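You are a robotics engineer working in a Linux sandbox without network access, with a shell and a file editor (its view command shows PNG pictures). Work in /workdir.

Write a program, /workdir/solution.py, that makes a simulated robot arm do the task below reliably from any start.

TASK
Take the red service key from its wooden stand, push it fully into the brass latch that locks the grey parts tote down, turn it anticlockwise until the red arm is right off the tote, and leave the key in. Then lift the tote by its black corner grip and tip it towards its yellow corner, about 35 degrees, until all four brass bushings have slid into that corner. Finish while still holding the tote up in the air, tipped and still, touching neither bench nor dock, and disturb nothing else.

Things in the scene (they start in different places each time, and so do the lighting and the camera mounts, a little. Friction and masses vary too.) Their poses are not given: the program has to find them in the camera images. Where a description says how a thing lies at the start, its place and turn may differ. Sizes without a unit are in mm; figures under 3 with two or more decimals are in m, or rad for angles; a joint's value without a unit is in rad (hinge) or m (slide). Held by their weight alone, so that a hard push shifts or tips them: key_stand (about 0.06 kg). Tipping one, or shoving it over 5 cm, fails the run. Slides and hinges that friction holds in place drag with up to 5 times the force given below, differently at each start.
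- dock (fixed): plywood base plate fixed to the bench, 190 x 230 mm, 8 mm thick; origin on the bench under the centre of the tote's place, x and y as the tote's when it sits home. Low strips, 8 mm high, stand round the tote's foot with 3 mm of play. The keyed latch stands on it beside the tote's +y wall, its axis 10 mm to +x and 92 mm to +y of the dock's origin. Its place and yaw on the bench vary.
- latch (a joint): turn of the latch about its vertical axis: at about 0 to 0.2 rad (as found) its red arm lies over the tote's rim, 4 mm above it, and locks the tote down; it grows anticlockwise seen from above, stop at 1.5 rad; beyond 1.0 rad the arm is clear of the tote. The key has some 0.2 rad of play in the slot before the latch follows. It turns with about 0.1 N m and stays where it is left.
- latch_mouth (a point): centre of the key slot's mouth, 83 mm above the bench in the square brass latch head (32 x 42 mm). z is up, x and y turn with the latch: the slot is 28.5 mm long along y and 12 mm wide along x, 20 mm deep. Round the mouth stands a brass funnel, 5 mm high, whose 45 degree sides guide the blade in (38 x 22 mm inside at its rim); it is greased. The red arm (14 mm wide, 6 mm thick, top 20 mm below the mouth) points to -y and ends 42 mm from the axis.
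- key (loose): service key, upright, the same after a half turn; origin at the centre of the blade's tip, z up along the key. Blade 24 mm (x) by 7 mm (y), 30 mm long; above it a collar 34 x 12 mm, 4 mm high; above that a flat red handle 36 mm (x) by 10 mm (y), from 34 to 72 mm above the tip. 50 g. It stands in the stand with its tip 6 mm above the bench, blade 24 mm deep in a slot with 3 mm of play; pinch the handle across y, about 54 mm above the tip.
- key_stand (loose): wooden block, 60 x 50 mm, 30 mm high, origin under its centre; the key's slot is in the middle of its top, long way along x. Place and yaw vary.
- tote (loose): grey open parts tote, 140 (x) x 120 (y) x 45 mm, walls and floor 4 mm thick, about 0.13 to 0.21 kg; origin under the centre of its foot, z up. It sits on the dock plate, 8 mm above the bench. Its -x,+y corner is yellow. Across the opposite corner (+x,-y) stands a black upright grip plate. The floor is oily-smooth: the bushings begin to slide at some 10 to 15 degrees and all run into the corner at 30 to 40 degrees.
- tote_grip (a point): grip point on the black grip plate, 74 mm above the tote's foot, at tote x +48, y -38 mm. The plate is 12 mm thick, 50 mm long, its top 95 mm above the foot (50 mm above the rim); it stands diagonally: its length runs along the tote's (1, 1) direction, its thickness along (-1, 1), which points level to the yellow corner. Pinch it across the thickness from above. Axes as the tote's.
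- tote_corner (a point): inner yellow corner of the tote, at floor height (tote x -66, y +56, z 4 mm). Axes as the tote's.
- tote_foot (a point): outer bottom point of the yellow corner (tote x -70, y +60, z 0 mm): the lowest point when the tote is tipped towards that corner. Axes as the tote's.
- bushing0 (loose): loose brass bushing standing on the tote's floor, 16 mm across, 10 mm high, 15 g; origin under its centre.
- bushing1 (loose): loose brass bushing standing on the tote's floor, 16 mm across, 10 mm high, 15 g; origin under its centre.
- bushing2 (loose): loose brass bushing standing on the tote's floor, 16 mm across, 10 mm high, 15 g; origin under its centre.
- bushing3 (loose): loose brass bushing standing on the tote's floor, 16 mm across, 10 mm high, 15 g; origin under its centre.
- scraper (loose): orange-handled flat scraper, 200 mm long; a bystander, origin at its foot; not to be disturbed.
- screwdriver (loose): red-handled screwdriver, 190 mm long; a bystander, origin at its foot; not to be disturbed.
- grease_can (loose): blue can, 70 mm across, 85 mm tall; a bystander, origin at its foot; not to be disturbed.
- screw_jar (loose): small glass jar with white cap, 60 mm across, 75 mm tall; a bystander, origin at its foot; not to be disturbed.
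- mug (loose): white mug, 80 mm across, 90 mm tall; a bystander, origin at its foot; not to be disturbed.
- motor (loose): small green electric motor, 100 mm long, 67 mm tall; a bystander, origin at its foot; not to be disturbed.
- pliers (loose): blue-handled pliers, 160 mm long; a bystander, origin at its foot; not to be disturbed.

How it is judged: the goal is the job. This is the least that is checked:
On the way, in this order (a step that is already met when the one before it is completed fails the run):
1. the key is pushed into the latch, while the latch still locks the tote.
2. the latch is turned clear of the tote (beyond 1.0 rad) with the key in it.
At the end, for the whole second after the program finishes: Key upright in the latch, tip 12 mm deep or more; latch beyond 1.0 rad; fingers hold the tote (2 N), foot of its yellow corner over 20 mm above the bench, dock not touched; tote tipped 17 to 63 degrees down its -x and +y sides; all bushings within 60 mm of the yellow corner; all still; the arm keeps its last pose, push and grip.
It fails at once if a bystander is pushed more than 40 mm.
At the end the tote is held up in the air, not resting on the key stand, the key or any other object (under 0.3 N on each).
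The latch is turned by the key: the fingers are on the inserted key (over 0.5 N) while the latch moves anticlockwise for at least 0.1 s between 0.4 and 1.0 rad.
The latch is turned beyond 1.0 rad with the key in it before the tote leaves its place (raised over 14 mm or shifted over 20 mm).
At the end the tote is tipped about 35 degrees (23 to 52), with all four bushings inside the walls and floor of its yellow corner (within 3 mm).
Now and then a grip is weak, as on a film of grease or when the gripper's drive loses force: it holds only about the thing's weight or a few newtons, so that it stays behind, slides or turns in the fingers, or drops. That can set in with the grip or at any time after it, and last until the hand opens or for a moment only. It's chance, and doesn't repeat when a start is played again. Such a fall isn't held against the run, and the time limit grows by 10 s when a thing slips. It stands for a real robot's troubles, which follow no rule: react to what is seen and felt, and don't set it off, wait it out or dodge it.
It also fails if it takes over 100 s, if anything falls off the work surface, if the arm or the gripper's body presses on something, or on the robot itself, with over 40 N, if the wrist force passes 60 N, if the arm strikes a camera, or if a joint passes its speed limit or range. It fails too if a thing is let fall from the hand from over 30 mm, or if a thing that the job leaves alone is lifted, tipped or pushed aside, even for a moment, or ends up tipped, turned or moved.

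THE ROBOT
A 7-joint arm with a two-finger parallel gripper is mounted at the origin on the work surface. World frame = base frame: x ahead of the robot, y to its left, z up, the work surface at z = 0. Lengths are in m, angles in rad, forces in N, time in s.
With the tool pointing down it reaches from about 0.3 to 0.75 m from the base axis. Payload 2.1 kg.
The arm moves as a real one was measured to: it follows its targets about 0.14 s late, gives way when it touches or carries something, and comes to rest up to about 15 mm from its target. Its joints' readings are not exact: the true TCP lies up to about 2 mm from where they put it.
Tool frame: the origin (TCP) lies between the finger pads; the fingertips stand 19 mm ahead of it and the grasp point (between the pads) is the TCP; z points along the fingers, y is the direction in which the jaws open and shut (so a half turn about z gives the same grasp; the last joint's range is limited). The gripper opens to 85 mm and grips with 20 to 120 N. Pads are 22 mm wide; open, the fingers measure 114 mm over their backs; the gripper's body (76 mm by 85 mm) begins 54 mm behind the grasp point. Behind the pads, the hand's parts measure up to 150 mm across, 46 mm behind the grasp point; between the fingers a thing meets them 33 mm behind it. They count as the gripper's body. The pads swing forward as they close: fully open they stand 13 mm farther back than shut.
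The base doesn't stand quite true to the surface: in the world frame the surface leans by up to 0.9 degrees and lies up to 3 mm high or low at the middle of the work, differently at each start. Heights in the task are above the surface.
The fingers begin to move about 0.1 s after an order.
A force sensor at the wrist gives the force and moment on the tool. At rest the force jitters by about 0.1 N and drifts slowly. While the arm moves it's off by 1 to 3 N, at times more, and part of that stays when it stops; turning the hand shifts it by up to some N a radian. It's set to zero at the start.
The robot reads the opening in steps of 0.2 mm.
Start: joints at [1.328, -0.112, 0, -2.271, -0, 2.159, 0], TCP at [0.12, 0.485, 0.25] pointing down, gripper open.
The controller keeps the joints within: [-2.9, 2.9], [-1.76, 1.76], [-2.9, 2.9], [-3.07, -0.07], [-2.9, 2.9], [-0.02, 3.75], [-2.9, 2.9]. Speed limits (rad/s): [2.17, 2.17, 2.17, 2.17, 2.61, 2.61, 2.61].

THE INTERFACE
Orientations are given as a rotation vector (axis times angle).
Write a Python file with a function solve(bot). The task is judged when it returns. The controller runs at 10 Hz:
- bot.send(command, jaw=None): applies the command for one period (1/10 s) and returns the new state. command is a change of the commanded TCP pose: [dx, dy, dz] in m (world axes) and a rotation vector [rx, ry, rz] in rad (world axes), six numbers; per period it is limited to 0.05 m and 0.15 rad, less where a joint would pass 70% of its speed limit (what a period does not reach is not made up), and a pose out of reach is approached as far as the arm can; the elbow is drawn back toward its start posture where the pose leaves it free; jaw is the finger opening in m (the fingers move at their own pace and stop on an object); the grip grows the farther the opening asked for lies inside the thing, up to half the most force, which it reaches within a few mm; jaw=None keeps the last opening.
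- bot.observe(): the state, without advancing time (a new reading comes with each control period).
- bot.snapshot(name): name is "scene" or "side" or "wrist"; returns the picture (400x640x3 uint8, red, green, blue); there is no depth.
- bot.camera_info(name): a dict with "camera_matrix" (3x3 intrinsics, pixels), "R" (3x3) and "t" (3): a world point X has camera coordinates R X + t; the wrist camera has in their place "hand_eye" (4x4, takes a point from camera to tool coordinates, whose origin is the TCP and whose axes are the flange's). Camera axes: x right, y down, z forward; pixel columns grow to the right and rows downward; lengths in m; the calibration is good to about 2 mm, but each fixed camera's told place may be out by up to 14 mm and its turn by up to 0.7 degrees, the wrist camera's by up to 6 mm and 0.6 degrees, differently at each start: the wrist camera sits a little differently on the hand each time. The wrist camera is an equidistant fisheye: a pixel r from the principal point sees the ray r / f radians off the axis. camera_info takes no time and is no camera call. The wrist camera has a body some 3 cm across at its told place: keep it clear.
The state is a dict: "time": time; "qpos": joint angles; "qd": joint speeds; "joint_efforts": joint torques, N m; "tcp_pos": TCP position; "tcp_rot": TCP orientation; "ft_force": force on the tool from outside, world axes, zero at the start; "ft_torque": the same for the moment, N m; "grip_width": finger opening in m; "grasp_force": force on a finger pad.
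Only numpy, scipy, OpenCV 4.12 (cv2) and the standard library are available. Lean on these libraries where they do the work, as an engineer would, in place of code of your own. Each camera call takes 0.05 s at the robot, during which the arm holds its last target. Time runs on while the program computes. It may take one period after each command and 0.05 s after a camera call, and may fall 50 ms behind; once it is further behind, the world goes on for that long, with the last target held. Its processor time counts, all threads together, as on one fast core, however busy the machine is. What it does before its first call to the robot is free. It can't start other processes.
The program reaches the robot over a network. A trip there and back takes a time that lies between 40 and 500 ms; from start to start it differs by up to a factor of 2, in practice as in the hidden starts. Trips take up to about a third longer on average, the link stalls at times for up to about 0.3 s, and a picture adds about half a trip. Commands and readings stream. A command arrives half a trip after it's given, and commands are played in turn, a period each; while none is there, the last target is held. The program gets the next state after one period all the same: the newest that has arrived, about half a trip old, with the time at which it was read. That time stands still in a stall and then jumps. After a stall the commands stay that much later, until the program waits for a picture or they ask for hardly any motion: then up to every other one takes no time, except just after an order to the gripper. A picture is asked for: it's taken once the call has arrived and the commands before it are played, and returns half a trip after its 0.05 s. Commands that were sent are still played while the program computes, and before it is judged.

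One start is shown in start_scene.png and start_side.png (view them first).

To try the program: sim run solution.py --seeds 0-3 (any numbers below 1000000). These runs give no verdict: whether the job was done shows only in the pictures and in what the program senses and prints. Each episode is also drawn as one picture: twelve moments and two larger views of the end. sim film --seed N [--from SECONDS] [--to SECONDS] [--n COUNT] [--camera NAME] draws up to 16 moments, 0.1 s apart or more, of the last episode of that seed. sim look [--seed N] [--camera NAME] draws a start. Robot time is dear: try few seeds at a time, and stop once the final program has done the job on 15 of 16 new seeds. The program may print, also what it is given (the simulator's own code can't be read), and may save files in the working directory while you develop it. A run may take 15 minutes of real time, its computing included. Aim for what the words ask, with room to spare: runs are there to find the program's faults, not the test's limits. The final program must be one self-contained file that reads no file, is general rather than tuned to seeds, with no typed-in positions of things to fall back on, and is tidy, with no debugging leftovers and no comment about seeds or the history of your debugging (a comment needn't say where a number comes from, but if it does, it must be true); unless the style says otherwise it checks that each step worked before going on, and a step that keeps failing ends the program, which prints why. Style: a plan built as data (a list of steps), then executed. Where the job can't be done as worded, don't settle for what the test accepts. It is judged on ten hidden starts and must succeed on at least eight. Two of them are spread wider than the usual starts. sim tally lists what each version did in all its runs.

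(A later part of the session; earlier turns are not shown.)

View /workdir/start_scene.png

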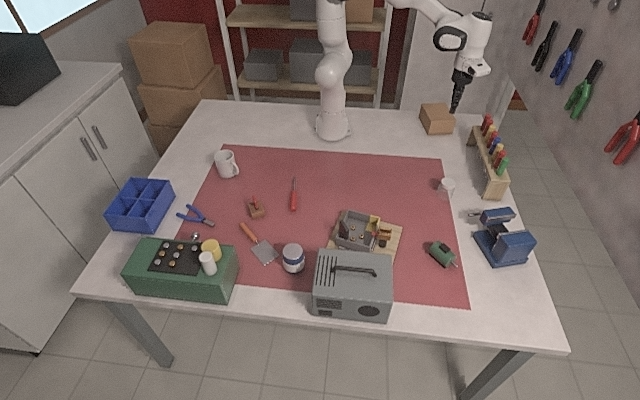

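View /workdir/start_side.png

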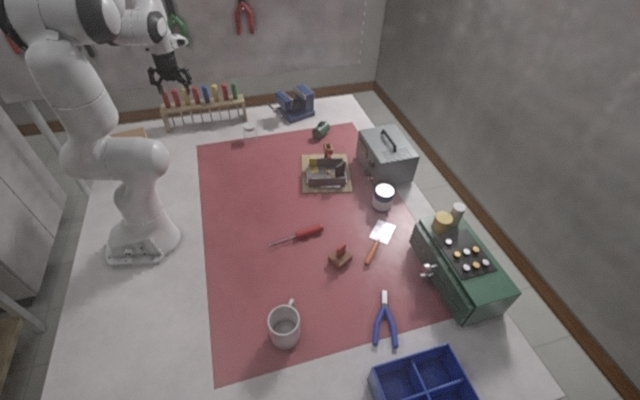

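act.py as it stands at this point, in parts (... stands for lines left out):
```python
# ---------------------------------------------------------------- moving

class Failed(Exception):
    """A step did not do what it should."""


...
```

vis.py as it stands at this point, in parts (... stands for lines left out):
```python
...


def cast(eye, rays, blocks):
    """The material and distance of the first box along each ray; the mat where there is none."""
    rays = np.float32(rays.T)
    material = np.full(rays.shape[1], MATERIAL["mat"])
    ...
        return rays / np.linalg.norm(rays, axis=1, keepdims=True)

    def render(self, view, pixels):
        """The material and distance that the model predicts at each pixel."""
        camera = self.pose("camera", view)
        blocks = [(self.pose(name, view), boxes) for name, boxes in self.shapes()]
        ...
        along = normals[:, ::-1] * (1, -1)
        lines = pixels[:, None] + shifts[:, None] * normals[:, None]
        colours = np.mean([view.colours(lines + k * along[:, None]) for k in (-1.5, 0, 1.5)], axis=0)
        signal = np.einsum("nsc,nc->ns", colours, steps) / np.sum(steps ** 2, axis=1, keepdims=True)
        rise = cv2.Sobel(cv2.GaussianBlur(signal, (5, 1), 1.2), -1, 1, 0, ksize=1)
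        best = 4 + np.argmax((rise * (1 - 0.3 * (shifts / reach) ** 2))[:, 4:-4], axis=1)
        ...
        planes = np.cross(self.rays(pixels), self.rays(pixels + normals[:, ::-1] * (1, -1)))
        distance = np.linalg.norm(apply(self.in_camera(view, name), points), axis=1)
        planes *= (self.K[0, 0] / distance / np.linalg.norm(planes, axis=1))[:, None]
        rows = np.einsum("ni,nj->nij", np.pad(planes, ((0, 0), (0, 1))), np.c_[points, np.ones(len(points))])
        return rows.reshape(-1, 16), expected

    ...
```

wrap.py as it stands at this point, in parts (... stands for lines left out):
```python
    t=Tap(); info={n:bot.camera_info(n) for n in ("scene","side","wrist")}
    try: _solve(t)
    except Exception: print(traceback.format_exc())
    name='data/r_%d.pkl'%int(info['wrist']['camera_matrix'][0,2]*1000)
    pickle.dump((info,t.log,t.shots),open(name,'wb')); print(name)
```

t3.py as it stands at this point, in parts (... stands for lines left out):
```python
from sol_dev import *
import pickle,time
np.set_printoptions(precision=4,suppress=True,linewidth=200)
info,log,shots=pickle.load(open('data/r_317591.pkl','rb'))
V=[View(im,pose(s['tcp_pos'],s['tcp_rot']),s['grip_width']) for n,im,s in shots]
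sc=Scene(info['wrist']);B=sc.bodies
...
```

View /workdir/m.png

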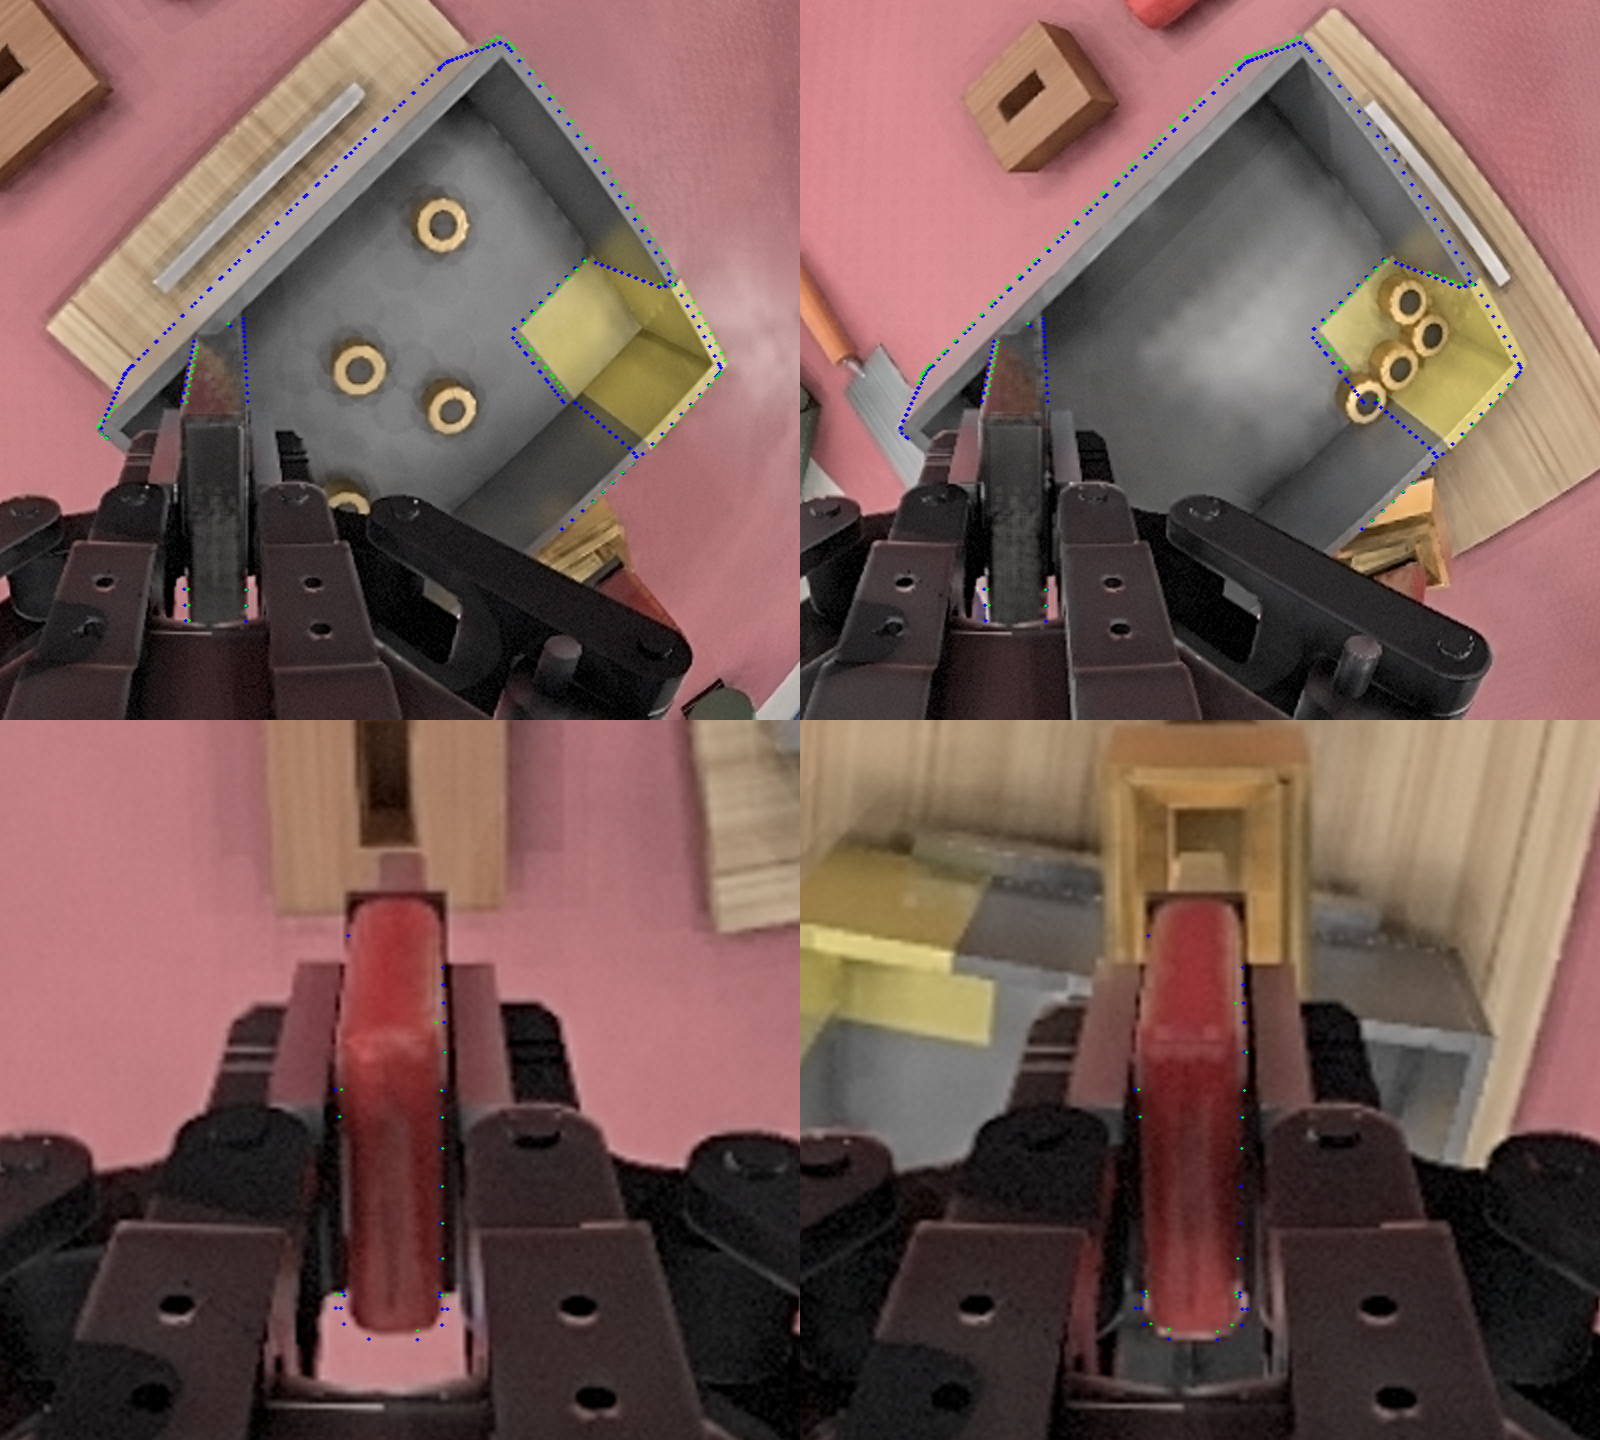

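```bash
cd /workdir; cat > solution.py <<'E'
"""Unlock the parts tote with the service key, then lift it and tip it towards its yellow corner.

Things are found by matching box models to pictures from the wrist camera, whose mount is
calibrated from the same pictures. PLAN, at the end, lists the steps; each checks its own result.
"""
import itertools
from collections import Counter
from dataclasses import dataclass
from typing import Callable

import cv2
import numpy as np
from numpy.linalg import inv, norm
from scipy.optimize import least_squares
from scipy.spatial.transform import Rotation

MM = 1e-3


class Failed(Exception):
    """A step did not do what it should."""


def require(condition, complaint):
    if not condition:
        raise Failed(complaint)


# ------------------------------------------------------------------ poses (4 x 4 matrices)

def pose(xyz=(0, 0, 0), rotvec=(0, 0, 0)):
    T = np.eye(4)
    T[:3, :3] = cv2.Rodrigues(np.array(rotvec, float))[0]
    T[:3, 3] = xyz
    return T


def at(x, y, z):
    """A shift given in mm."""
    return pose((x * MM, y * MM, z * MM))


def turn(axis, angle):
    return pose(rotvec=np.eye(3)["xyz".index(axis)] * angle)


def down(yaw):
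    """The tool pointing down."""
    return turn("z", yaw) @ turn("x", np.pi)


def raised(T, height):
    return pose((0, 0, height)) @ T


def apply(T, points):
    return points @ T[:3, :3].T + T[:3, 3]


def yaw_of(T):
    return np.arctan2(T[1, 0], T[0, 0])


def tilt_of(T):
    return np.arccos(np.clip(T[2, 2], -1, 1))


def gap(goal, start):
    """The shift and the rotation vector that take `start` to `goal`, in the axes both are given in."""
    return np.r_[goal[:3, 3] - start[:3, 3], Rotation.from_matrix(goal[:3, :3] @ start[:3, :3].T).as_rotvec()]


def moved(T, change):
    """The inverse of `gap`."""
    result = pose(rotvec=change[3:]) @ T
    result[:3, 3] = T[:3, 3] + change[:3]
    return result


# ------------------------------------------------------------------ what things look like

# Typical CIELAB colours; "other" has no dependable one. Lightness counts less, because of shadows.
COLOURS = {"mat": (55, 30, 8), "plywood": (68, 4, 23), "wood": (46, 14, 26), "red": (45, 48, 25),
           "brass": (55, 11, 42), "yellow": (70, -7, 48), "grey": (38, 0, -1), "rim": (55, 0, -1),
           "black": (18, 1, 0), "other": (40, 0, 0)}
MATERIAL = {name: i for i, name in enumerate(COLOURS)}
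LAB_WEIGHT = np.float32([0.4, 1, 1])
PALETTE = np.float32(list(COLOURS.values())) * LAB_WEIGHT


class Box:
    """A one-coloured block, given by its extent in mm. If `traced`, its edges are sought in pictures."""

    def __init__(self, material, x, y, z, frame=np.eye(4), traced=True):
        extent = np.array([x, y, z]) * MM
        self.material = MATERIAL[material]
        self.traced = traced and material != "other"
        self.half = np.ptp(extent, axis=1) / 2
        self.frame = frame @ pose(extent.mean(axis=1))
        points, tangents = [], []
        for axis in range(3):
            count = min(int(self.half[axis] / (1.5 * MM)), 24)
            for a, b, i in itertools.product((-1, 1), (-1, 1), range(count)):
                points.append(np.roll([(2 * i + 1) / count - 1, a, b], axis) * self.half)
                tangents.append(np.eye(3)[axis])
        self.points = apply(self.frame, np.array(points))
        self.tangents = np.array(tangents) @ self.frame[:3, :3].T


GRIP = at(48, -38, 74) @ turn("z", np.pi / 4)
TOTE_WALLS = [((-70, 70), (-60, -56)), ((66, 70), (-60, 60)), ((-31, 70), (56, 60)), ((-70, -66), (-60, 21))]
FINGER = [Box("black", (-10, 11), (0, 1), (-30, 0)), Box("other", (-12, 9), (1, 14), (-37, 0)),
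          Box("other", (-12, 12), (0, 14), (-40, -30)), Box("other", (-17, 17), (3, 60), (-70, -40))]
SHAPES = {
    "dock": [Box("plywood", (-95, 95), (-87, 143), (0, 8)), Box("other", (-3, 23), (79, 105), (8, 16)),
             Box("other", (-80, -73), (-47, 47), (8, 16)), Box("other", (73, 80), (-47, 47), (8, 16)),
             Box("other", (-52, 52), (-70, -63), (8, 16)), Box("other", (-52, 52), (63, 70), (8, 16))],
    "latch": [Box("brass", (-16, 16), (-21, 21), (-26, 0)), Box("brass", (-12, 12), (-20, 20), (0, 5)),
              Box("red", (-7, 7), (-42, -21), (-26, -20))],
    "tote": [Box("grey", (-70, 70), (-60, 60), (0, 3.9), traced=False),
             *(Box("grey", x, y, (0, 44.9), traced=False) for x, y in TOTE_WALLS),
             *(Box("rim", x, y, (44.9, 45)) for x, y in TOTE_WALLS),
             Box("yellow", (-66, -29), (19, 56), (3.9, 4)),
             Box("yellow", (-70, -31), (56, 60), (4, 45)), Box("yellow", (-70, -66), (21, 60), (4, 45)),
             Box("black", (-25, 25), (-6, 6), (-29, 21), GRIP), Box("other", (-25, 25), (-6, 6), (-70, -29), GRIP)],
    "stand": [Box("wood", (-30, 30), (-25, 25), (0, 30))],
    "key": [Box("red", (-17.5, 17.5), (-5, 5), (34, 71)), Box("black", (-17, 17), (-6, 6), (30, 34), traced=False),
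            Box("rim", (-12, 12), (-3.5, 3.5), (0, 30), traced=False)],
    "tool": [Box("other", (-10, 40), (-75, 75), (-62, -54))],
    "left": FINGER,
    "right": FINGER,
}


def cast(eye, rays, blocks):
    """The material and distance of the first box along each ray; the mat where there is none."""
    rays = np.float32(rays.T)
    material = np.full(rays.shape[1], MATERIAL["mat"])
    depth = np.full(rays.shape[1], np.inf, np.float32)
    for name, placed in blocks.items():
        for box in SHAPES[name]:
            T = inv(placed @ box.frame)
            slope = 1 / (np.float32(T[:3, :3]) @ rays + np.float32(1e-9))
            middle = -np.float32(apply(T, eye))[:, None] * slope
            spread = np.float32(box.half)[:, None] * np.abs(slope)
            enter, leave = (middle - spread).max(axis=0), (middle + spread).min(axis=0)
            hit = (enter > 0) & (enter < leave) & (enter < depth)
            material[hit], depth[hit] = box.material, enter[hit]
    return material, depth


# ------------------------------------------------------------------ seeing

class Body:
    """A rigid thing, placed in its parent's frame. Fitting shifts and turns it about `pivot`, by
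    amounts expected to be about as small as `slack` (three in mm, three in rad; 0 means not at all)."""

    def __init__(self, parent, base, slack, pivot=np.eye(4)):
        self.parent, self.local = parent, base
        self.slack = np.array(slack) * (MM, MM, MM, 1, 1, 1)
        self.offset = np.zeros(6)
        self.to_pivot, self.from_pivot = base @ pivot, inv(pivot)

    def shift(self, offset):
        if np.any(offset != self.offset):
            self.offset = offset
            self.local = self.to_pivot @ pose(offset[:3], offset[3:]) @ self.from_pivot


class View:
    """A wrist picture, with the tool's pose and opening at that moment."""

    def __init__(self, image, tool, opening):
        self.lab = cv2.cvtColor(np.float32(image) / 255, cv2.COLOR_RGB2Lab) * LAB_WEIGHT
        reach = np.interp(opening / MM, (0, 40, 60, 85), (19, 16.5, 13, 6))
        fingertip = at(0, opening / MM / 2, reach)
        self.frames = {"world": np.eye(4), "tool": tool, "left": tool @ fingertip,
                       "right": tool @ np.diag([1, -1, 1, 1]) @ fingertip}

    def colours(self, pixels):
        return cv2.remap(self.lab, np.float32(pixels), None, cv2.INTER_LINEAR, borderMode=cv2.BORDER_REPLICATE)

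    def shows(self, pixels, margin=0):
        return np.all((pixels >= margin) & (pixels < np.array(self.lab.shape[1::-1]) - margin), axis=-1)


class Scene:
    """Where things are, kept up to date by matching their outlines to wrist pictures."""

    def __init__(self, camera):
        self.K = np.array(camera["camera_matrix"], float)
        self.bodies = {"camera": Body("tool", np.array(camera["hand_eye"]), (3, 3, 3, 0.006, 0.006, 0.006)),
                       "bench": Body("world", at(500, 0, 0), (0, 0, 2, 0.009, 0.009, 0))}

    def pose(self, name, view=None):
        if name not in self.bodies:
            return view.frames[name] if view else np.eye(4)
        body = self.bodies[name]
        return self.pose(body.parent, view) @ body.local

    def in_camera(self, view, name):
        return inv(self.pose("camera", view)) @ self.pose(name, view)

    def project(self, view, name, points):
        seen = apply(self.in_camera(view, name), points)
        pixels, _ = cv2.fisheye.projectPoints(seen.reshape(1, -1, 3), np.zeros(3), np.zeros(3), self.K, np.zeros(4))
        return np.where(seen[..., 2:] > 0, pixels.reshape(*points.shape[:-1], 2), -1e4)

    def rays(self, pixels):
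        flat = cv2.fisheye.undistortPoints(np.float64(pixels).reshape(1, -1, 2), self.K, np.zeros(4))[0]
        rays = np.c_[flat, np.ones(len(flat))]
        return rays / norm(rays, axis=1, keepdims=True)

    def render(self, view, pixels):
        """The material and distance that the model predicts at each pixel."""
        blocks = {name: self.in_camera(view, name) for name in SHAPES if name in self.bodies or name in view.frames}
        return cast(np.zeros(3), self.rays(pixels), blocks)

    def patches(self, view, material, height):
        """Where the largest patches of a colour lie on the bench, taking them to be at this height."""
        near = np.uint8(norm(view.lab - PALETTE[MATERIAL[material]], axis=2) < 15)
        _, _, stats, centres = cv2.connectedComponentsWithStats(cv2.morphologyEx(near, cv2.MORPH_OPEN, np.ones((3, 3))))
        require(len(centres) > 1, f"nothing {material} is in sight")
        camera = inv(self.pose("bench")) @ self.pose("camera", view)
        rays = self.rays(centres[1 + np.argsort(-stats[1:, cv2.CC_STAT_AREA])[:16]]) @ camera[:3, :3].T
        return camera[:3, 3] + rays * (height - camera[2, 3]) / np.minimum(rays[:, 2:], -0.05)

    def search(self, view, blocks, material, radius):
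        """Roughly where on the bench `blocks` stand: tries every turn at every patch of `material`."""
        eye = np.array([0, 0, 2.0])
        grid = np.mgrid[-radius:radius:41j, -radius:radius:41j, 0:1].reshape(3, -1).T
        rays = (grid - eye) / norm(grid - eye, axis=1, keepdims=True)
        kinds, depth = cast(eye, rays, blocks)
        points = eye + rays * np.minimum(depth, norm(grid - eye, axis=1))[:, None]
        anchor = points[kinds == MATERIAL[material]].mean(axis=0)
        groups = [np.flatnonzero(kinds == kind) for kind in set(kinds) - {MATERIAL["other"]}]
        picks = np.concatenate([g[np.linspace(0, len(g) - 1, min(len(g), 30), dtype=int)] for g in groups])
        points, kinds = points[picks], kinds[picks]

        def best(spots, yaws):
            trials = np.array([pose(spot) @ turn("z", yaw) @ pose(-anchor) for spot in spots for yaw in yaws])
            pixels = self.project(view, "bench", points @ trials[:, :3, :3].mT + trials[:, None, :3, 3])
            colours = view.colours(pixels)
            error = norm(colours - PALETTE[kinds], axis=2)
            on_dock = 5 + norm(colours - PALETTE[MATERIAL["plywood"]], axis=2)
            error = np.where(kinds == MATERIAL["mat"], np.minimum(error, on_dock), error)
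            return trials[np.where(view.shows(pixels), np.minimum(error, 25), 25).mean(axis=1).argmin()]

        found = best(self.patches(view, material, anchor[2]), np.arange(0, 2 * np.pi, 0.15))
        around = np.mgrid[-2:3, -2:3, 0:1].reshape(3, -1).T * 4 * MM
        return best(apply(found, anchor) + around, yaw_of(found) + np.linspace(-0.2, 0.2, 9))

    def outline(self, view, name):
        """Visible points on a body's edges, with their pixels, image normals and expected colour steps."""
        boxes = [box for box in SHAPES[name] if box.traced]
        points = np.vstack([box.points for box in boxes])
        own = np.concatenate([[box.material] * len(box.points) for box in boxes])
        pixels = self.project(view, name, points)
        along = self.project(view, name, points + np.vstack([box.tangents for box in boxes]) * MM) - pixels
        normals = along[:, ::-1] * (1, -1) / (norm(along, axis=1, keepdims=True) + 1e-9)
        material, depth = self.render(view, np.vstack([pixels - 0.7 * normals, pixels + 0.7 * normals, pixels]))
        before, after, _ = material.reshape(3, -1)
        in_front = depth.reshape(3, -1)[2] > norm(apply(self.in_camera(view, name), points), axis=1) - 0.05 * MM
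        keep = (view.shows(pixels, 4) & in_front & ((before == own) != (after == own))
                & (before != MATERIAL["other"]) & (after != MATERIAL["other"]))
        return points[keep], pixels[keep], normals[keep], PALETTE[after[keep]] - PALETTE[before[keep]]

    def edges(self, view, name, reach):
        """Seek the expected colour steps up to `reach` pixels from the outline. Returns the number sought
        and, for each one found, a row that gives the miss in pixels from the body's pose in the camera."""
        points, pixels, normals, steps = self.outline(view, name)
        if not len(points):
            return 0, np.zeros((0, 16))
        shifts = np.arange(-reach - 2, reach + 2.25, 0.5)
        along = normals[:, ::-1] * (1, -1)
        lines = pixels[:, None] + shifts[:, None] * normals[:, None]
        colours = np.mean([view.colours(lines + side * along[:, None]) for side in (-1.5, 0, 1.5)], axis=0)
        signal = np.einsum("nsc,nc->ns", colours, steps) / np.sum(steps ** 2, axis=1, keepdims=True)
        rise = np.gradient(cv2.GaussianBlur(signal, (5, 1), 1.2), axis=1)
        peak = 4 + np.argmax((rise * (1 - 0.3 * (shifts / reach) ** 2))[:, 4:-4], axis=1)
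        each = np.arange(len(points))
        found = signal[each, peak + 4] - signal[each, peak - 4] > 0.3
        planes = np.cross(self.rays(lines[each, peak]), self.rays(lines[each, peak] + along))
        distance = norm(apply(self.in_camera(view, name), points), axis=1)
        planes *= (self.K[0, 0] / distance / norm(planes, axis=1))[:, None]
        rows = np.einsum("ni,nj->nij", np.c_[planes, 0 * each], np.c_[points, 0 * each + 1])
        return len(points), rows.reshape(-1, 16)[found]

    def fit(self, views, free, seen=None, reaches=(10, 5, 3)):
        """Adjust the `free` bodies until the outlines of those `seen` (by default the same) lie on
        the pictures. Returns, for each body seen, the share of its outline that is then in place."""
        seen = seen or free
        bodies = [self.bodies[name] for name in free]
        slack = np.concatenate([body.slack for body in bodies])
        loose = slack > 0
        pairs = list(itertools.product(views, seen))

        def misses():
            return [rows @ self.in_camera(*pair).ravel() for pair, (_, rows) in zip(pairs, matches)]

        def residuals(x):
            offsets = np.zeros(len(slack))
            offsets[loose] = x * slack[loose]
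            for body, offset in zip(bodies, offsets.reshape(-1, 6)):
                body.shift(offset)
            miss = np.concatenate(misses()) / (reach / 4)
            return np.r_[0.5 * np.sign(miss) * np.sqrt(np.log1p(miss ** 2)), x]

        x = np.concatenate([body.offset for body in bodies])[loose] / slack[loose]
        for reach in reaches:
            matches = [self.edges(*pair, reach) for pair in pairs]
            x = least_squares(residuals, x, max_nfev=6, x_scale="jac").x
            residuals(x)
        hits = np.reshape([np.sum(np.abs(miss) < 1.5) for miss in misses()], (len(views), -1)).sum(axis=0)
        sought = np.reshape([count for count, _ in matches], (len(views), -1)).sum(axis=0)
        return dict(zip(seen, hits / np.maximum(sought, 8)))

    def fit_best(self, view, name, starts, reaches=(8, 4, 3)):
        """Fit one body from several first guesses and keep the best result."""
        results = []
        for body in starts:
            self.bodies[name] = body
            results.append((self.fit([view], [name], reaches=reaches)[name], body))
        share, self.bodies[name] = max(results, key=lambda result: result[0])
        return share

    def looks_red(self, view, name):
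        """The share of a body's red box that is red in the picture."""
        box = next(box for box in SHAPES[name] if box.material == MATERIAL["red"])
        inside = np.mgrid[-0.7:0.7:5j, -0.7:0.7:5j, -0.7:0.7:5j].reshape(3, -1).T * box.half
        pixels = self.project(view, name, apply(box.frame, inside))
        nearest = norm(view.colours(pixels[:, None]) - PALETTE, axis=2).argmin(axis=1)
        open_to_view = view.shows(pixels) & (self.render(view, pixels)[0] == box.material)
        return np.sum(nearest[open_to_view] == box.material) / max(open_to_view.sum(), 20)

    def bushings(self, view):
        """Where in the tote (x, y) the bright rings of the bushings' tops are."""
        grid = np.mgrid[-72:73, -62:63, 14:15][..., 0].transpose(1, 2, 0) * MM
        plan = view.colours(self.project(view, "tote", grid))
        radius = np.hypot(*np.mgrid[-6:7, -6:7])
        ring = np.float32(np.clip(radius - 3.7, 0, 1))
        score = cv2.matchTemplate(plan[..., 0] + 0.5 * plan[..., 2], ring, cv2.TM_CCOEFF_NORMED)
        score *= cv2.filter2D(plan[..., 2], -1, ring / ring.sum())[6:-6, 6:-6] > 20
        peaks = (score == cv2.dilate(score, np.ones((13, 13)))) & (score > 0.6)
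        return grid[6:-6, 6:-6, :2][peaks][np.argsort(-score[peaks])[:4]]


# ------------------------------------------------------------------ moving

PERIOD = 0.1
SIDEWAYS = np.array([1, 1, 0, 1, 1, 1])


class Arm:
    """Smooth moves to a goal, with the command offset from it to make up for joint friction and sag."""

    def __init__(self, bot):
        self.bot = bot
        self.state = bot.observe()
        self.command = self.goal = self.pose
        self.delays = []

    @property
    def pose(self):
        return pose(self.state["tcp_pos"], self.state["tcp_rot"])

    @property
    def lag(self):
        """Periods until a command shows in the readings, judged by how long pictures take."""
        return int(np.ceil(np.median(self.delays or [0.6]) / PERIOD))

    def send(self, command, jaw=None):
        self.state = self.bot.send(gap(command, self.command), jaw)
        self.command = command

    def move(self, goal, speed=0.35, spin=1.0, jaw=None, keep_offset=False, steer=False, until=None):
        """Go straight to `goal`, or `until` something happens. A vertical move can `steer` on the way."""
        start = self.goal
        change, offset = gap(goal, start), gap(self.command, start)
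        periods = max(norm(change[:3]) / speed, norm(change[3:]) / spin) / PERIOD
        pace = np.convolve(np.ones(int(periods) + 1), np.ones(int(np.clip(periods / 2, 3, 6))))
        for share in np.cumsum(pace) / pace.sum():
            self.goal = moved(start, share * change)
            if steer:
                offset += 0.6 / self.lag * SIDEWAYS * gap(self.goal, self.pose)
            self.send(moved(self.goal, offset * (1 if keep_offset or steer else 1 - share)), jaw)
            if until and until():
                break

    def rest(self, periods=0, jaw=None):
        """Hold the command until the readings show the arm standing still."""
        for count in range(self.lag + periods + 10):
            self.send(self.command, jaw)
            if count >= self.lag + periods and np.abs(self.state["qd"]).max() < 0.04:
                break

    def settle(self, within, angle=0.04):
        """Offset the command until the arm stands on its goal. Returns the distance that is left."""
        self.rest()
        for _ in range(4):
            error = gap(self.goal, self.pose)
            if norm(error[:3]) < within and norm(error[3:]) < angle:
                break
            self.send(moved(self.command, 0.9 * error))
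            self.rest(1)
        return norm(gap(self.goal, self.pose)[:3])

    def feel(self):
        """A function that gives the upward force gained from now on."""
        zero = self.state["ft_force"][2]
        return lambda: self.state["ft_force"][2] - zero

    def set_jaw(self, opening):
        self.rest(int(abs(opening - self.state["grip_width"]) / (15 * MM)), opening)

    def holds(self, width):
        return abs(self.state["grip_width"] - width) < 3.5 * MM

    def holds_firmly(self, width):
        return self.holds(width) and self.state["grasp_force"] > 15

    def look(self):
        before = self.state["time"]
        image = self.bot.snapshot("wrist")
        self.state = self.bot.observe()
        self.delays.append(np.clip(self.state["time"] - before, 0.3, 1.0))
        return View(image, self.pose, self.state["grip_width"])

    def look_from(self, goal, jaw=None):
        self.move(goal, jaw=jaw)
        self.rest()
        return self.look()


# ------------------------------------------------------------------ the steps

OPEN, AJAR = 85 * MM, 42 * MM
TRAVEL_HEIGHT = 195 * MM
ON_BENCH = (20, 20, 0, 0, 0, 0.3)

LATCH_MOUTH = at(10, 92, 83)
SLOT_DEPTH = 20 * MM
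LATCH_PLAY, LATCH_OPEN, LATCH_CLEAR = 0.23, 1.42, 1.2
KEY_SEATS = {"stand": at(0, 0, 6), "latch": at(0, 0, -SLOT_DEPTH / MM) @ turn("z", -np.pi / 2)}
KEY_PINCH = at(0, 0, 57) @ down(0)
KEY_THICKNESS = 10 * MM

TOTE_HOME = at(0, 0, 8)
TOTE_PINCH = GRIP @ down(0)
GRIP_THICKNESS = 12 * MM
YELLOW_FOOT = np.array([-70, 60, 0]) * MM
YELLOW_CORNER = np.array([-66, 56]) * MM
TIP_ANGLE = np.radians(36)
FOOT_HEIGHT = 48 * MM


class Job:
    """The steps of the job, and what they know about the scene."""

    def __init__(self, bot):
        self.scene = Scene(bot.camera_info("wrist"))
        self.bodies = self.scene.bodies
        self.arm = Arm(bot)
        self.overview = None

    def key_is_in(self, place):
        return self.bodies["key"].parent == place

    def latch_angle(self):
        return yaw_of(self.bodies["latch"].local)

    def rise(self, height=TRAVEL_HEIGHT, **options):
        climb = height - self.arm.goal[2, 3]
        if climb > 0:
            self.arm.move(raised(self.arm.goal, climb), speed=0.2, **options)

    def pinch(self, name, grasp, width):
        """Come down on a thing, so that the tool is at `grasp` in its frame, and close the fingers on it."""
        arm = self.arm
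        target = self.scene.pose(name) @ grasp
        arm.move(raised(target, 55 * MM), jaw=AJAR)
        arm.rest()
        force = arm.feel()
        arm.move(target, speed=0.06, steer=True, until=lambda: force() > 6)
        require(force() < 6, f"the fingers met something on the way down to the {name}")
        require(arm.settle(2 * MM) < 4 * MM, f"the arm does not reach the {name}")
        arm.set_jaw(0)
        require(arm.holds_firmly(width), f"the grip on the {name} is empty or weak")
        # Closing centres the thing between the pads and squares it to them, but no more than that.
        return moved(np.eye(4), gap(inv(arm.pose) @ target, np.eye(4)) * (1, 0, 1, 0, 1, 0)) @ inv(grasp)

    # -- finding things

    def survey(self):
        scene = self.scene
        view = self.overview = self.arm.look_from(at(500, 0, 360) @ down(0))
        dock = scene.search(view, {"dock": np.eye(4), "tote": TOTE_HOME, "latch": LATCH_MOUTH}, "yellow", 150 * MM)
        stand = scene.search(view, {"stand": np.eye(4), "key": KEY_SEATS["stand"]}, "wood", 40 * MM)
        self.bodies.update(dock=Body("bench", dock, ON_BENCH), stand=Body("bench", stand, ON_BENCH),
                           latch=Body("dock", LATCH_MOUTH @ turn("z", 0.1), (1, 1, 0, 0, 0, 0.07)),
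                           tote=Body("dock", TOTE_HOME, (2, 2, 0, 0, 0, 0.02)),
                           key=Body("stand", KEY_SEATS["stand"], (1.5, 1.5, 0, 0.01, 0.01, 0.06)))
        shares = scene.fit([view], ["dock", "stand", "camera"], ["dock", "stand", "left", "right"], (16, 8, 4))
        require(shares["dock"] > 0.5, "the dock is not to be seen")
        require(shares["stand"] > 0.4, "the key stand is not to be seen")

    def key_grasp(self):
        """Of the two ways to pinch the upright key, the one that suits the wrist's range."""
        heading = yaw_of(self.scene.pose("key"))
        return turn("z", 0 if np.cos(heading + 0.7) > 0 else np.pi) @ KEY_PINCH

    def look_at_key(self):
        return self.arm.look_from(self.scene.pose("key") @ self.key_grasp() @ at(20, 0, -90), OPEN)

    def measure(self):
        scene = self.scene
        views = [self.overview, self.arm.look_from(scene.pose("dock") @ at(10, 50, 195) @ down(-1.3)),
                 self.look_at_key()]
        things = ["dock", "latch", "tote", "stand", "key"]
        shares = scene.fit(views, things + ["camera", "bench"], things + ["left", "right"], (14, 7, 3))
        require(shares["dock"] > 0.6 and shares["latch"] > 0.3, "the close look does not confirm the latch")
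        require(scene.looks_red(views[-1], "key") > 0.6, "the close look does not confirm the key")

    def find_key(self):
        """After a mishap: see whether the key is in the stand or in the latch."""
        arm, scene = self.arm, self.scene
        arm.set_jaw(AJAR)
        self.rise()
        for seat in sorted(KEY_SEATS, key=lambda seat: norm(gap(scene.pose(seat), arm.pose)[:3])):
            self.bodies["key"] = Body(seat, KEY_SEATS[seat], (2, 2, 1, 0.08, 0.05, 0.15))
            view = self.look_at_key()
            scene.fit([view], [seat, "key"])
            if scene.looks_red(view, "key") > 0.7:
                return
        raise Failed("the key is neither in the stand nor in the latch")

    # -- the key

    def grip_key(self):
        grasp = self.key_grasp()
        held = self.pinch("key", grasp, KEY_THICKNESS) @ grasp @ inv(KEY_PINCH)
        self.bodies["key"] = Body("tool", held, (1, 0, 10, 0, 0.03, 0), KEY_PINCH)

    def key_lost(self):
        return not self.arm.holds(KEY_THICKNESS)

    def draw_key(self):
        self.arm.move(raised(self.arm.goal, 40 * MM), speed=0.08, keep_offset=True)
        self.rise(until=self.key_lost)
        require(not self.key_lost(), "the key stayed behind")

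    def key_over_slot(self, height):
        """The tool pose that holds the key this far above the bottom of the latch's slot."""
        return raised(self.scene.pose("latch") @ KEY_SEATS["latch"], height) @ inv(self.bodies["key"].local)

    def key_height(self):
        return gap(self.arm.pose, self.key_over_slot(0))[2]

    def carry_key(self):
        arm, scene = self.arm, self.scene
        arm.move(self.key_over_slot(70 * MM), until=self.key_lost)
        arm.rest()
        require(not self.key_lost(), "the key fell on the way")
        view = arm.look()
        scene.fit([view], ["key"], reaches=(30, 10, 4))
        require(not self.key_lost(), "the key fell on the way")

    def insert_key(self):
        arm = self.arm
        arm.move(self.key_over_slot(70 * MM), keep_offset=True)
        force = arm.feel()
        arm.move(self.key_over_slot(25 * MM), speed=0.04, steer=True, until=lambda: force() > 6)
        arm.move(self.key_over_slot(-14 * MM), speed=0.03, keep_offset=True, until=lambda: force() > 8)
        arm.rest()
        require(not self.key_lost(), "the key slipped out of the fingers")
        require(self.key_height() < 5 * MM, "the key does not go right into the slot")

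    def turn_key(self):
        arm = self.arm
        axis = self.scene.pose("latch")
        angle = LATCH_OPEN + LATCH_PLAY - self.latch_angle()
        start = inv(axis) @ raised(arm.pose, -2 * MM)
        arm.move(axis @ turn("z", angle) @ start, spin=0.7, until=self.key_lost)
        arm.rest()
        turned = yaw_of(inv(axis) @ arm.pose) - yaw_of(start)
        arm.move(axis @ turn("z", turned - 0.6 * LATCH_PLAY) @ start)
        expected = min(self.latch_angle() + turned - LATCH_PLAY, 1.5)
        self.expected = expected

    def check_latch(self):
        arm, scene = self.arm, self.scene
        arm.set_jaw(AJAR)
        self.rise()
        view = arm.look_from(scene.pose("dock") @ at(55, 45, 195) @ down(0.4), OPEN)
        self.bodies["key"] = Body("latch", KEY_SEATS["latch"], (2, 2, 1, 0.08, 0.05, 0.15))
        scene.fit([view], ["tote"])
        mouth = pose(self.bodies["latch"].local[:3, 3])
        guesses = [Body("dock", mouth @ turn("z", a), (0.5, 0.5, 0, 0, 0, 0.2)) for a in np.arange(0.1, 1.5, 0.32)]
        scene.fit_best(view, "latch", guesses)
        scene.fit([view], ["key"])
        require(scene.looks_red(view, "key") > 0.7, "the key is not standing in the latch")
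        require(scene.looks_red(view, "latch") > 0.5 and self.latch_angle() > LATCH_CLEAR,
                "the red arm is not clear of the tote")

    # -- the tote

    def tote_lost(self):
        return not self.arm.holds_firmly(GRIP_THICKNESS)

    def grip_tote(self):
        held = self.pinch("tote", TOTE_PINCH, GRIP_THICKNESS)
        self.bodies["tote"] = Body("tool", held, (4, 1, 10, 0.05, 0.15, 0.02), TOTE_PINCH)

    def watch_tote(self):
        """Check that the tote sits in the fingers as it was gripped. Returns the picture."""
        view = self.arm.look()
        share = self.scene.fit([view], ["tote"])["tote"]
        slip = self.bodies["tote"].offset
        require(not self.tote_lost(), "the grip on the tote gave way")
        require(share > 0.4 and norm(slip[:3]) < 7 * MM and norm(slip[3:]) < 0.12, "the tote slid in the fingers")
        return view

    def lift_tote(self):
        arm = self.arm
        arm.move(raised(arm.goal, 50 * MM), speed=0.06, keep_offset=True, until=self.tote_lost)
        arm.rest()
        self.watch_tote()

    def tipped(self, angle):
        """The tool pose that holds the tote tipped over its own place, drawn back from the latch."""
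        tipped = pose(rotvec=np.array([-1, -1, 0]) / np.sqrt(2) * angle)
        height = FOOT_HEIGHT - apply(tipped, YELLOW_FOOT)[2]
        return self.scene.pose("dock") @ at(5, -15, height / MM) @ tipped @ inv(self.bodies["tote"].local)

    def tip_tote(self):
        arm = self.arm
        arm.move(self.tipped(TIP_ANGLE), speed=0.08, spin=0.3, keep_offset=True, until=self.tote_lost)
        require(not self.tote_lost(), "the grip on the tote gave way")
        arm.settle(6 * MM, 0.03)

    def check_end(self):
        view = self.watch_tote()
        tote = inv(self.scene.pose("bench")) @ self.scene.pose("tote", view)
        distances = norm(self.scene.bushings(view) - YELLOW_CORNER, axis=1)
        print("end", np.degrees(tilt_of(tote)), apply(tote, YELLOW_FOOT)[2], distances)


# ------------------------------------------------------------------ the plan

@dataclass
class Step:
    name: str
    action: Callable
    on_failure: str
    needed: Callable = lambda job: True


def key_in(place):
    return lambda job: job.key_is_in(place)


PLAN = [
    Step("survey", Job.survey, "survey"),
    Step("measure", Job.measure, "survey"),
    Step("grip key", Job.grip_key, "survey"),
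    Step("draw key", Job.draw_key, "survey"),
    Step("carry key", Job.carry_key, "survey"),
    Step("insert key", Job.insert_key, "survey"),
    Step("turn key", Job.turn_key, "survey"),
    Step("check latch", Job.check_latch, "survey"),
    Step("grip tote", Job.grip_tote, "survey"),
    Step("lift tote", Job.lift_tote, "survey"),
    Step("tip tote", Job.tip_tote, "survey"),
    Step("check end", Job.check_end, "survey"),
]


def solve(bot):
    job = Job(bot)
    for step in PLAN:
        try:
            step.action(job)
        except Failed as why:
            print(step.name, why)
            if job.arm.state["time"] < 30: job.arm.rest(); job.arm.look(); return
        print(f"{job.arm.state['time']:.1f} s: {step.name}")
E
cat > wrap.py <<'E'


_solve = solve
_fit = Scene.fit
def _traced_fit(self, views, free, seen=None, reaches=(10, 5, 3)):
    r = _fit(self, views, free, seen, reaches)
    if len(reaches) == 3 and reaches != (8, 4, 3):
        print('   fit', {k: round(float(v), 2) for k, v in r.items()}, ' '.join(n + str((self.bodies[n].offset * (1e3,1e3,1e3,100,100,100)).round(1)) for n in free))
    return r
Scene.fit = _traced_fit
_red = Scene.looks_red
def _traced_red(self, view, name):
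    r = _red(self, view, name); print('   red', name, round(r, 2), 'latch %.2f' % yaw_of(self.bodies['latch'].local)); return r
Scene.looks_red = _traced_red
_ins = Job.insert_key
def solve(bot):
    import pickle, traceback
    np.set_printoptions(precision=4, suppress=True, linewidth=200)
    class Tap:
        def __init__(s): s.log=[]; s.shots=[]
        def send(s,c,jaw=None):
            c, jaw = inject(s, c, jaw)
            st=bot.send(c,jaw); s.log.append((np.array(c),jaw,st)); return st
        def observe(s): return bot.observe()
        def camera_info(s,n): return bot.camera_info(n)
        def snapshot(s,n):
            im=bot.snapshot(n); s.shots.append((n,im,bot.observe())); return im
    t=Tap(); info={n:bot.camera_info(n) for n in ("scene","side","wrist")}
    first = bot.observe()
    try: _solve(t)
    except Exception: print(traceback.format_exc())
    name='data/r_%d.pkl'%int(info['wrist']['camera_matrix'][0,2]*1000)
    pickle.dump((info,t.log,t.shots,first),open(name,'wb')); print(name)
def inject(tap, c, jaw): return c, jaw
E
cat > t3.py <<'E'
from solution import *
import pickle,time
np.set_printoptions(precision=4,suppress=True,linewidth=200)
info,log,shots=pickle.load(open('data/r_317591.pkl','rb'))[:3]
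V=[View(im,pose(s['tcp_pos'],s['tcp_rot']),s['grip_width']) for n,im,s in shots]
class Bot:
    def camera_info(s,n): return info[n]
    def observe(s): return shots[0][2]
job=Job(Bot());sc=job.scene;B=sc.bodies
it=iter(V);job.arm.look_from=lambda *a:next(it)
t=time.time();job.survey();print(time.time()-t);job.measure();print(time.time()-t)
for n in B:print(n,B[n].offset)
def draw(sc,v,im,names,z=2):
    o=cv2.resize(im[...,::-1],None,fx=z,fy=z,interpolation=cv2.INTER_CUBIC)
    for n in names:
        p,px,nm,st=sc.outline(v,n)
        for q in px: cv2.circle(o,tuple(np.int32(((q+.5)*z-.5)*16)),20,(255,0,0),-1,cv2.LINE_AA,4)
    return o
print(sc.fit(V[1:2],['tote','latch']))
c=[draw(sc,V[1],shots[1][1],['tote','latch','dock'],3)[200:920,560:1360]]
B['key']=Body('tool',inv(KEY_PINCH),(1, 0, 10, 0, 0.03, 0), KEY_PINCH)
for i in (3,4,5,6):print(sc.fit([V[i]],['key'],reaches=(30,10,4)),B['key'].offset)
c+=[draw(sc,V[6],shots[6][1],['key'],4)[740:1460,840:1640]]
a=[]
for i in (8,9):
    B['tote']=Body('tool',inv(TOTE_PINCH),(4, 1, 10, 0.05, 0.15, 0.02), TOTE_PINCH)
    print(sc.fit([V[i]],['tote']),B['tote'].offset,sc.bushings(V[i])-YELLOW_CORNER)
    a.append(draw(sc,V[i],shots[i][1],['tote'])[80:,400:1200])
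cv2.imwrite('m.png',np.vstack([np.hstack(a),np.hstack(c)]))
E
OMP_NUM_THREADS=1 python3 t3.py
```

View /workdir/m.png

```text
0.6704251766204834
1.3385987281799316
camera [-0.0021 -0.0029  0.0016  0.0039  0.0036 -0.0047]
bench [ 0.      0.     -0.0001  0.0125  0.0058  0.    ]
dock [-0.0046 -0.0028  0.      0.      0.     -0.0009]
stand [ 0.0021 -0.0047  0.      0.      0.      0.1284]
latch [0.0001 0.0001 0.     0.     0.     0.0681]
tote [0.0001 0.0009 0.     0.     0.     0.0006]
key [-0.0001  0.0002  0.     -0.004  -0.0004 -0.0332]
{'tote': np.float64(0.6754617414248021), 'latch': np.float64(0.6842105263157895)}
{'key': np.float64(0.8)} [ 0.0004  0.     -0.0001  0.      0.0056  0.    ]
{'key': np.float64(0.20833333333333334)} [ 0.0001  0.     -0.0008  0.      0.003   0.    ]
{'key': np.float64(0.17391304347826086)} [-0.      0.     -0.0006  0.      0.0012  0.    ]
{'key': np.float64(0.24)} [ 0.0001  0.     -0.0007  0.      0.0026  0.    ]
{'tote': np.float64(0.622895622895623)} [-0.0006  0.0001 -0.0002  0.0132  0.0001 -0.013 ] [[ 0.071 -0.037]
 [ 0.035 -0.083]
 [ 0.082 -0.069]]
{'tote': np.float64(0.5537459283387622)} [-0.0007 -0.      0.0008  0.0169  0.0021 -0.0116] [[ 0.025 -0.009]
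 [ 0.009 -0.025]
 [ 0.009 -0.009]
 [ 0.041 -0.008]]
```

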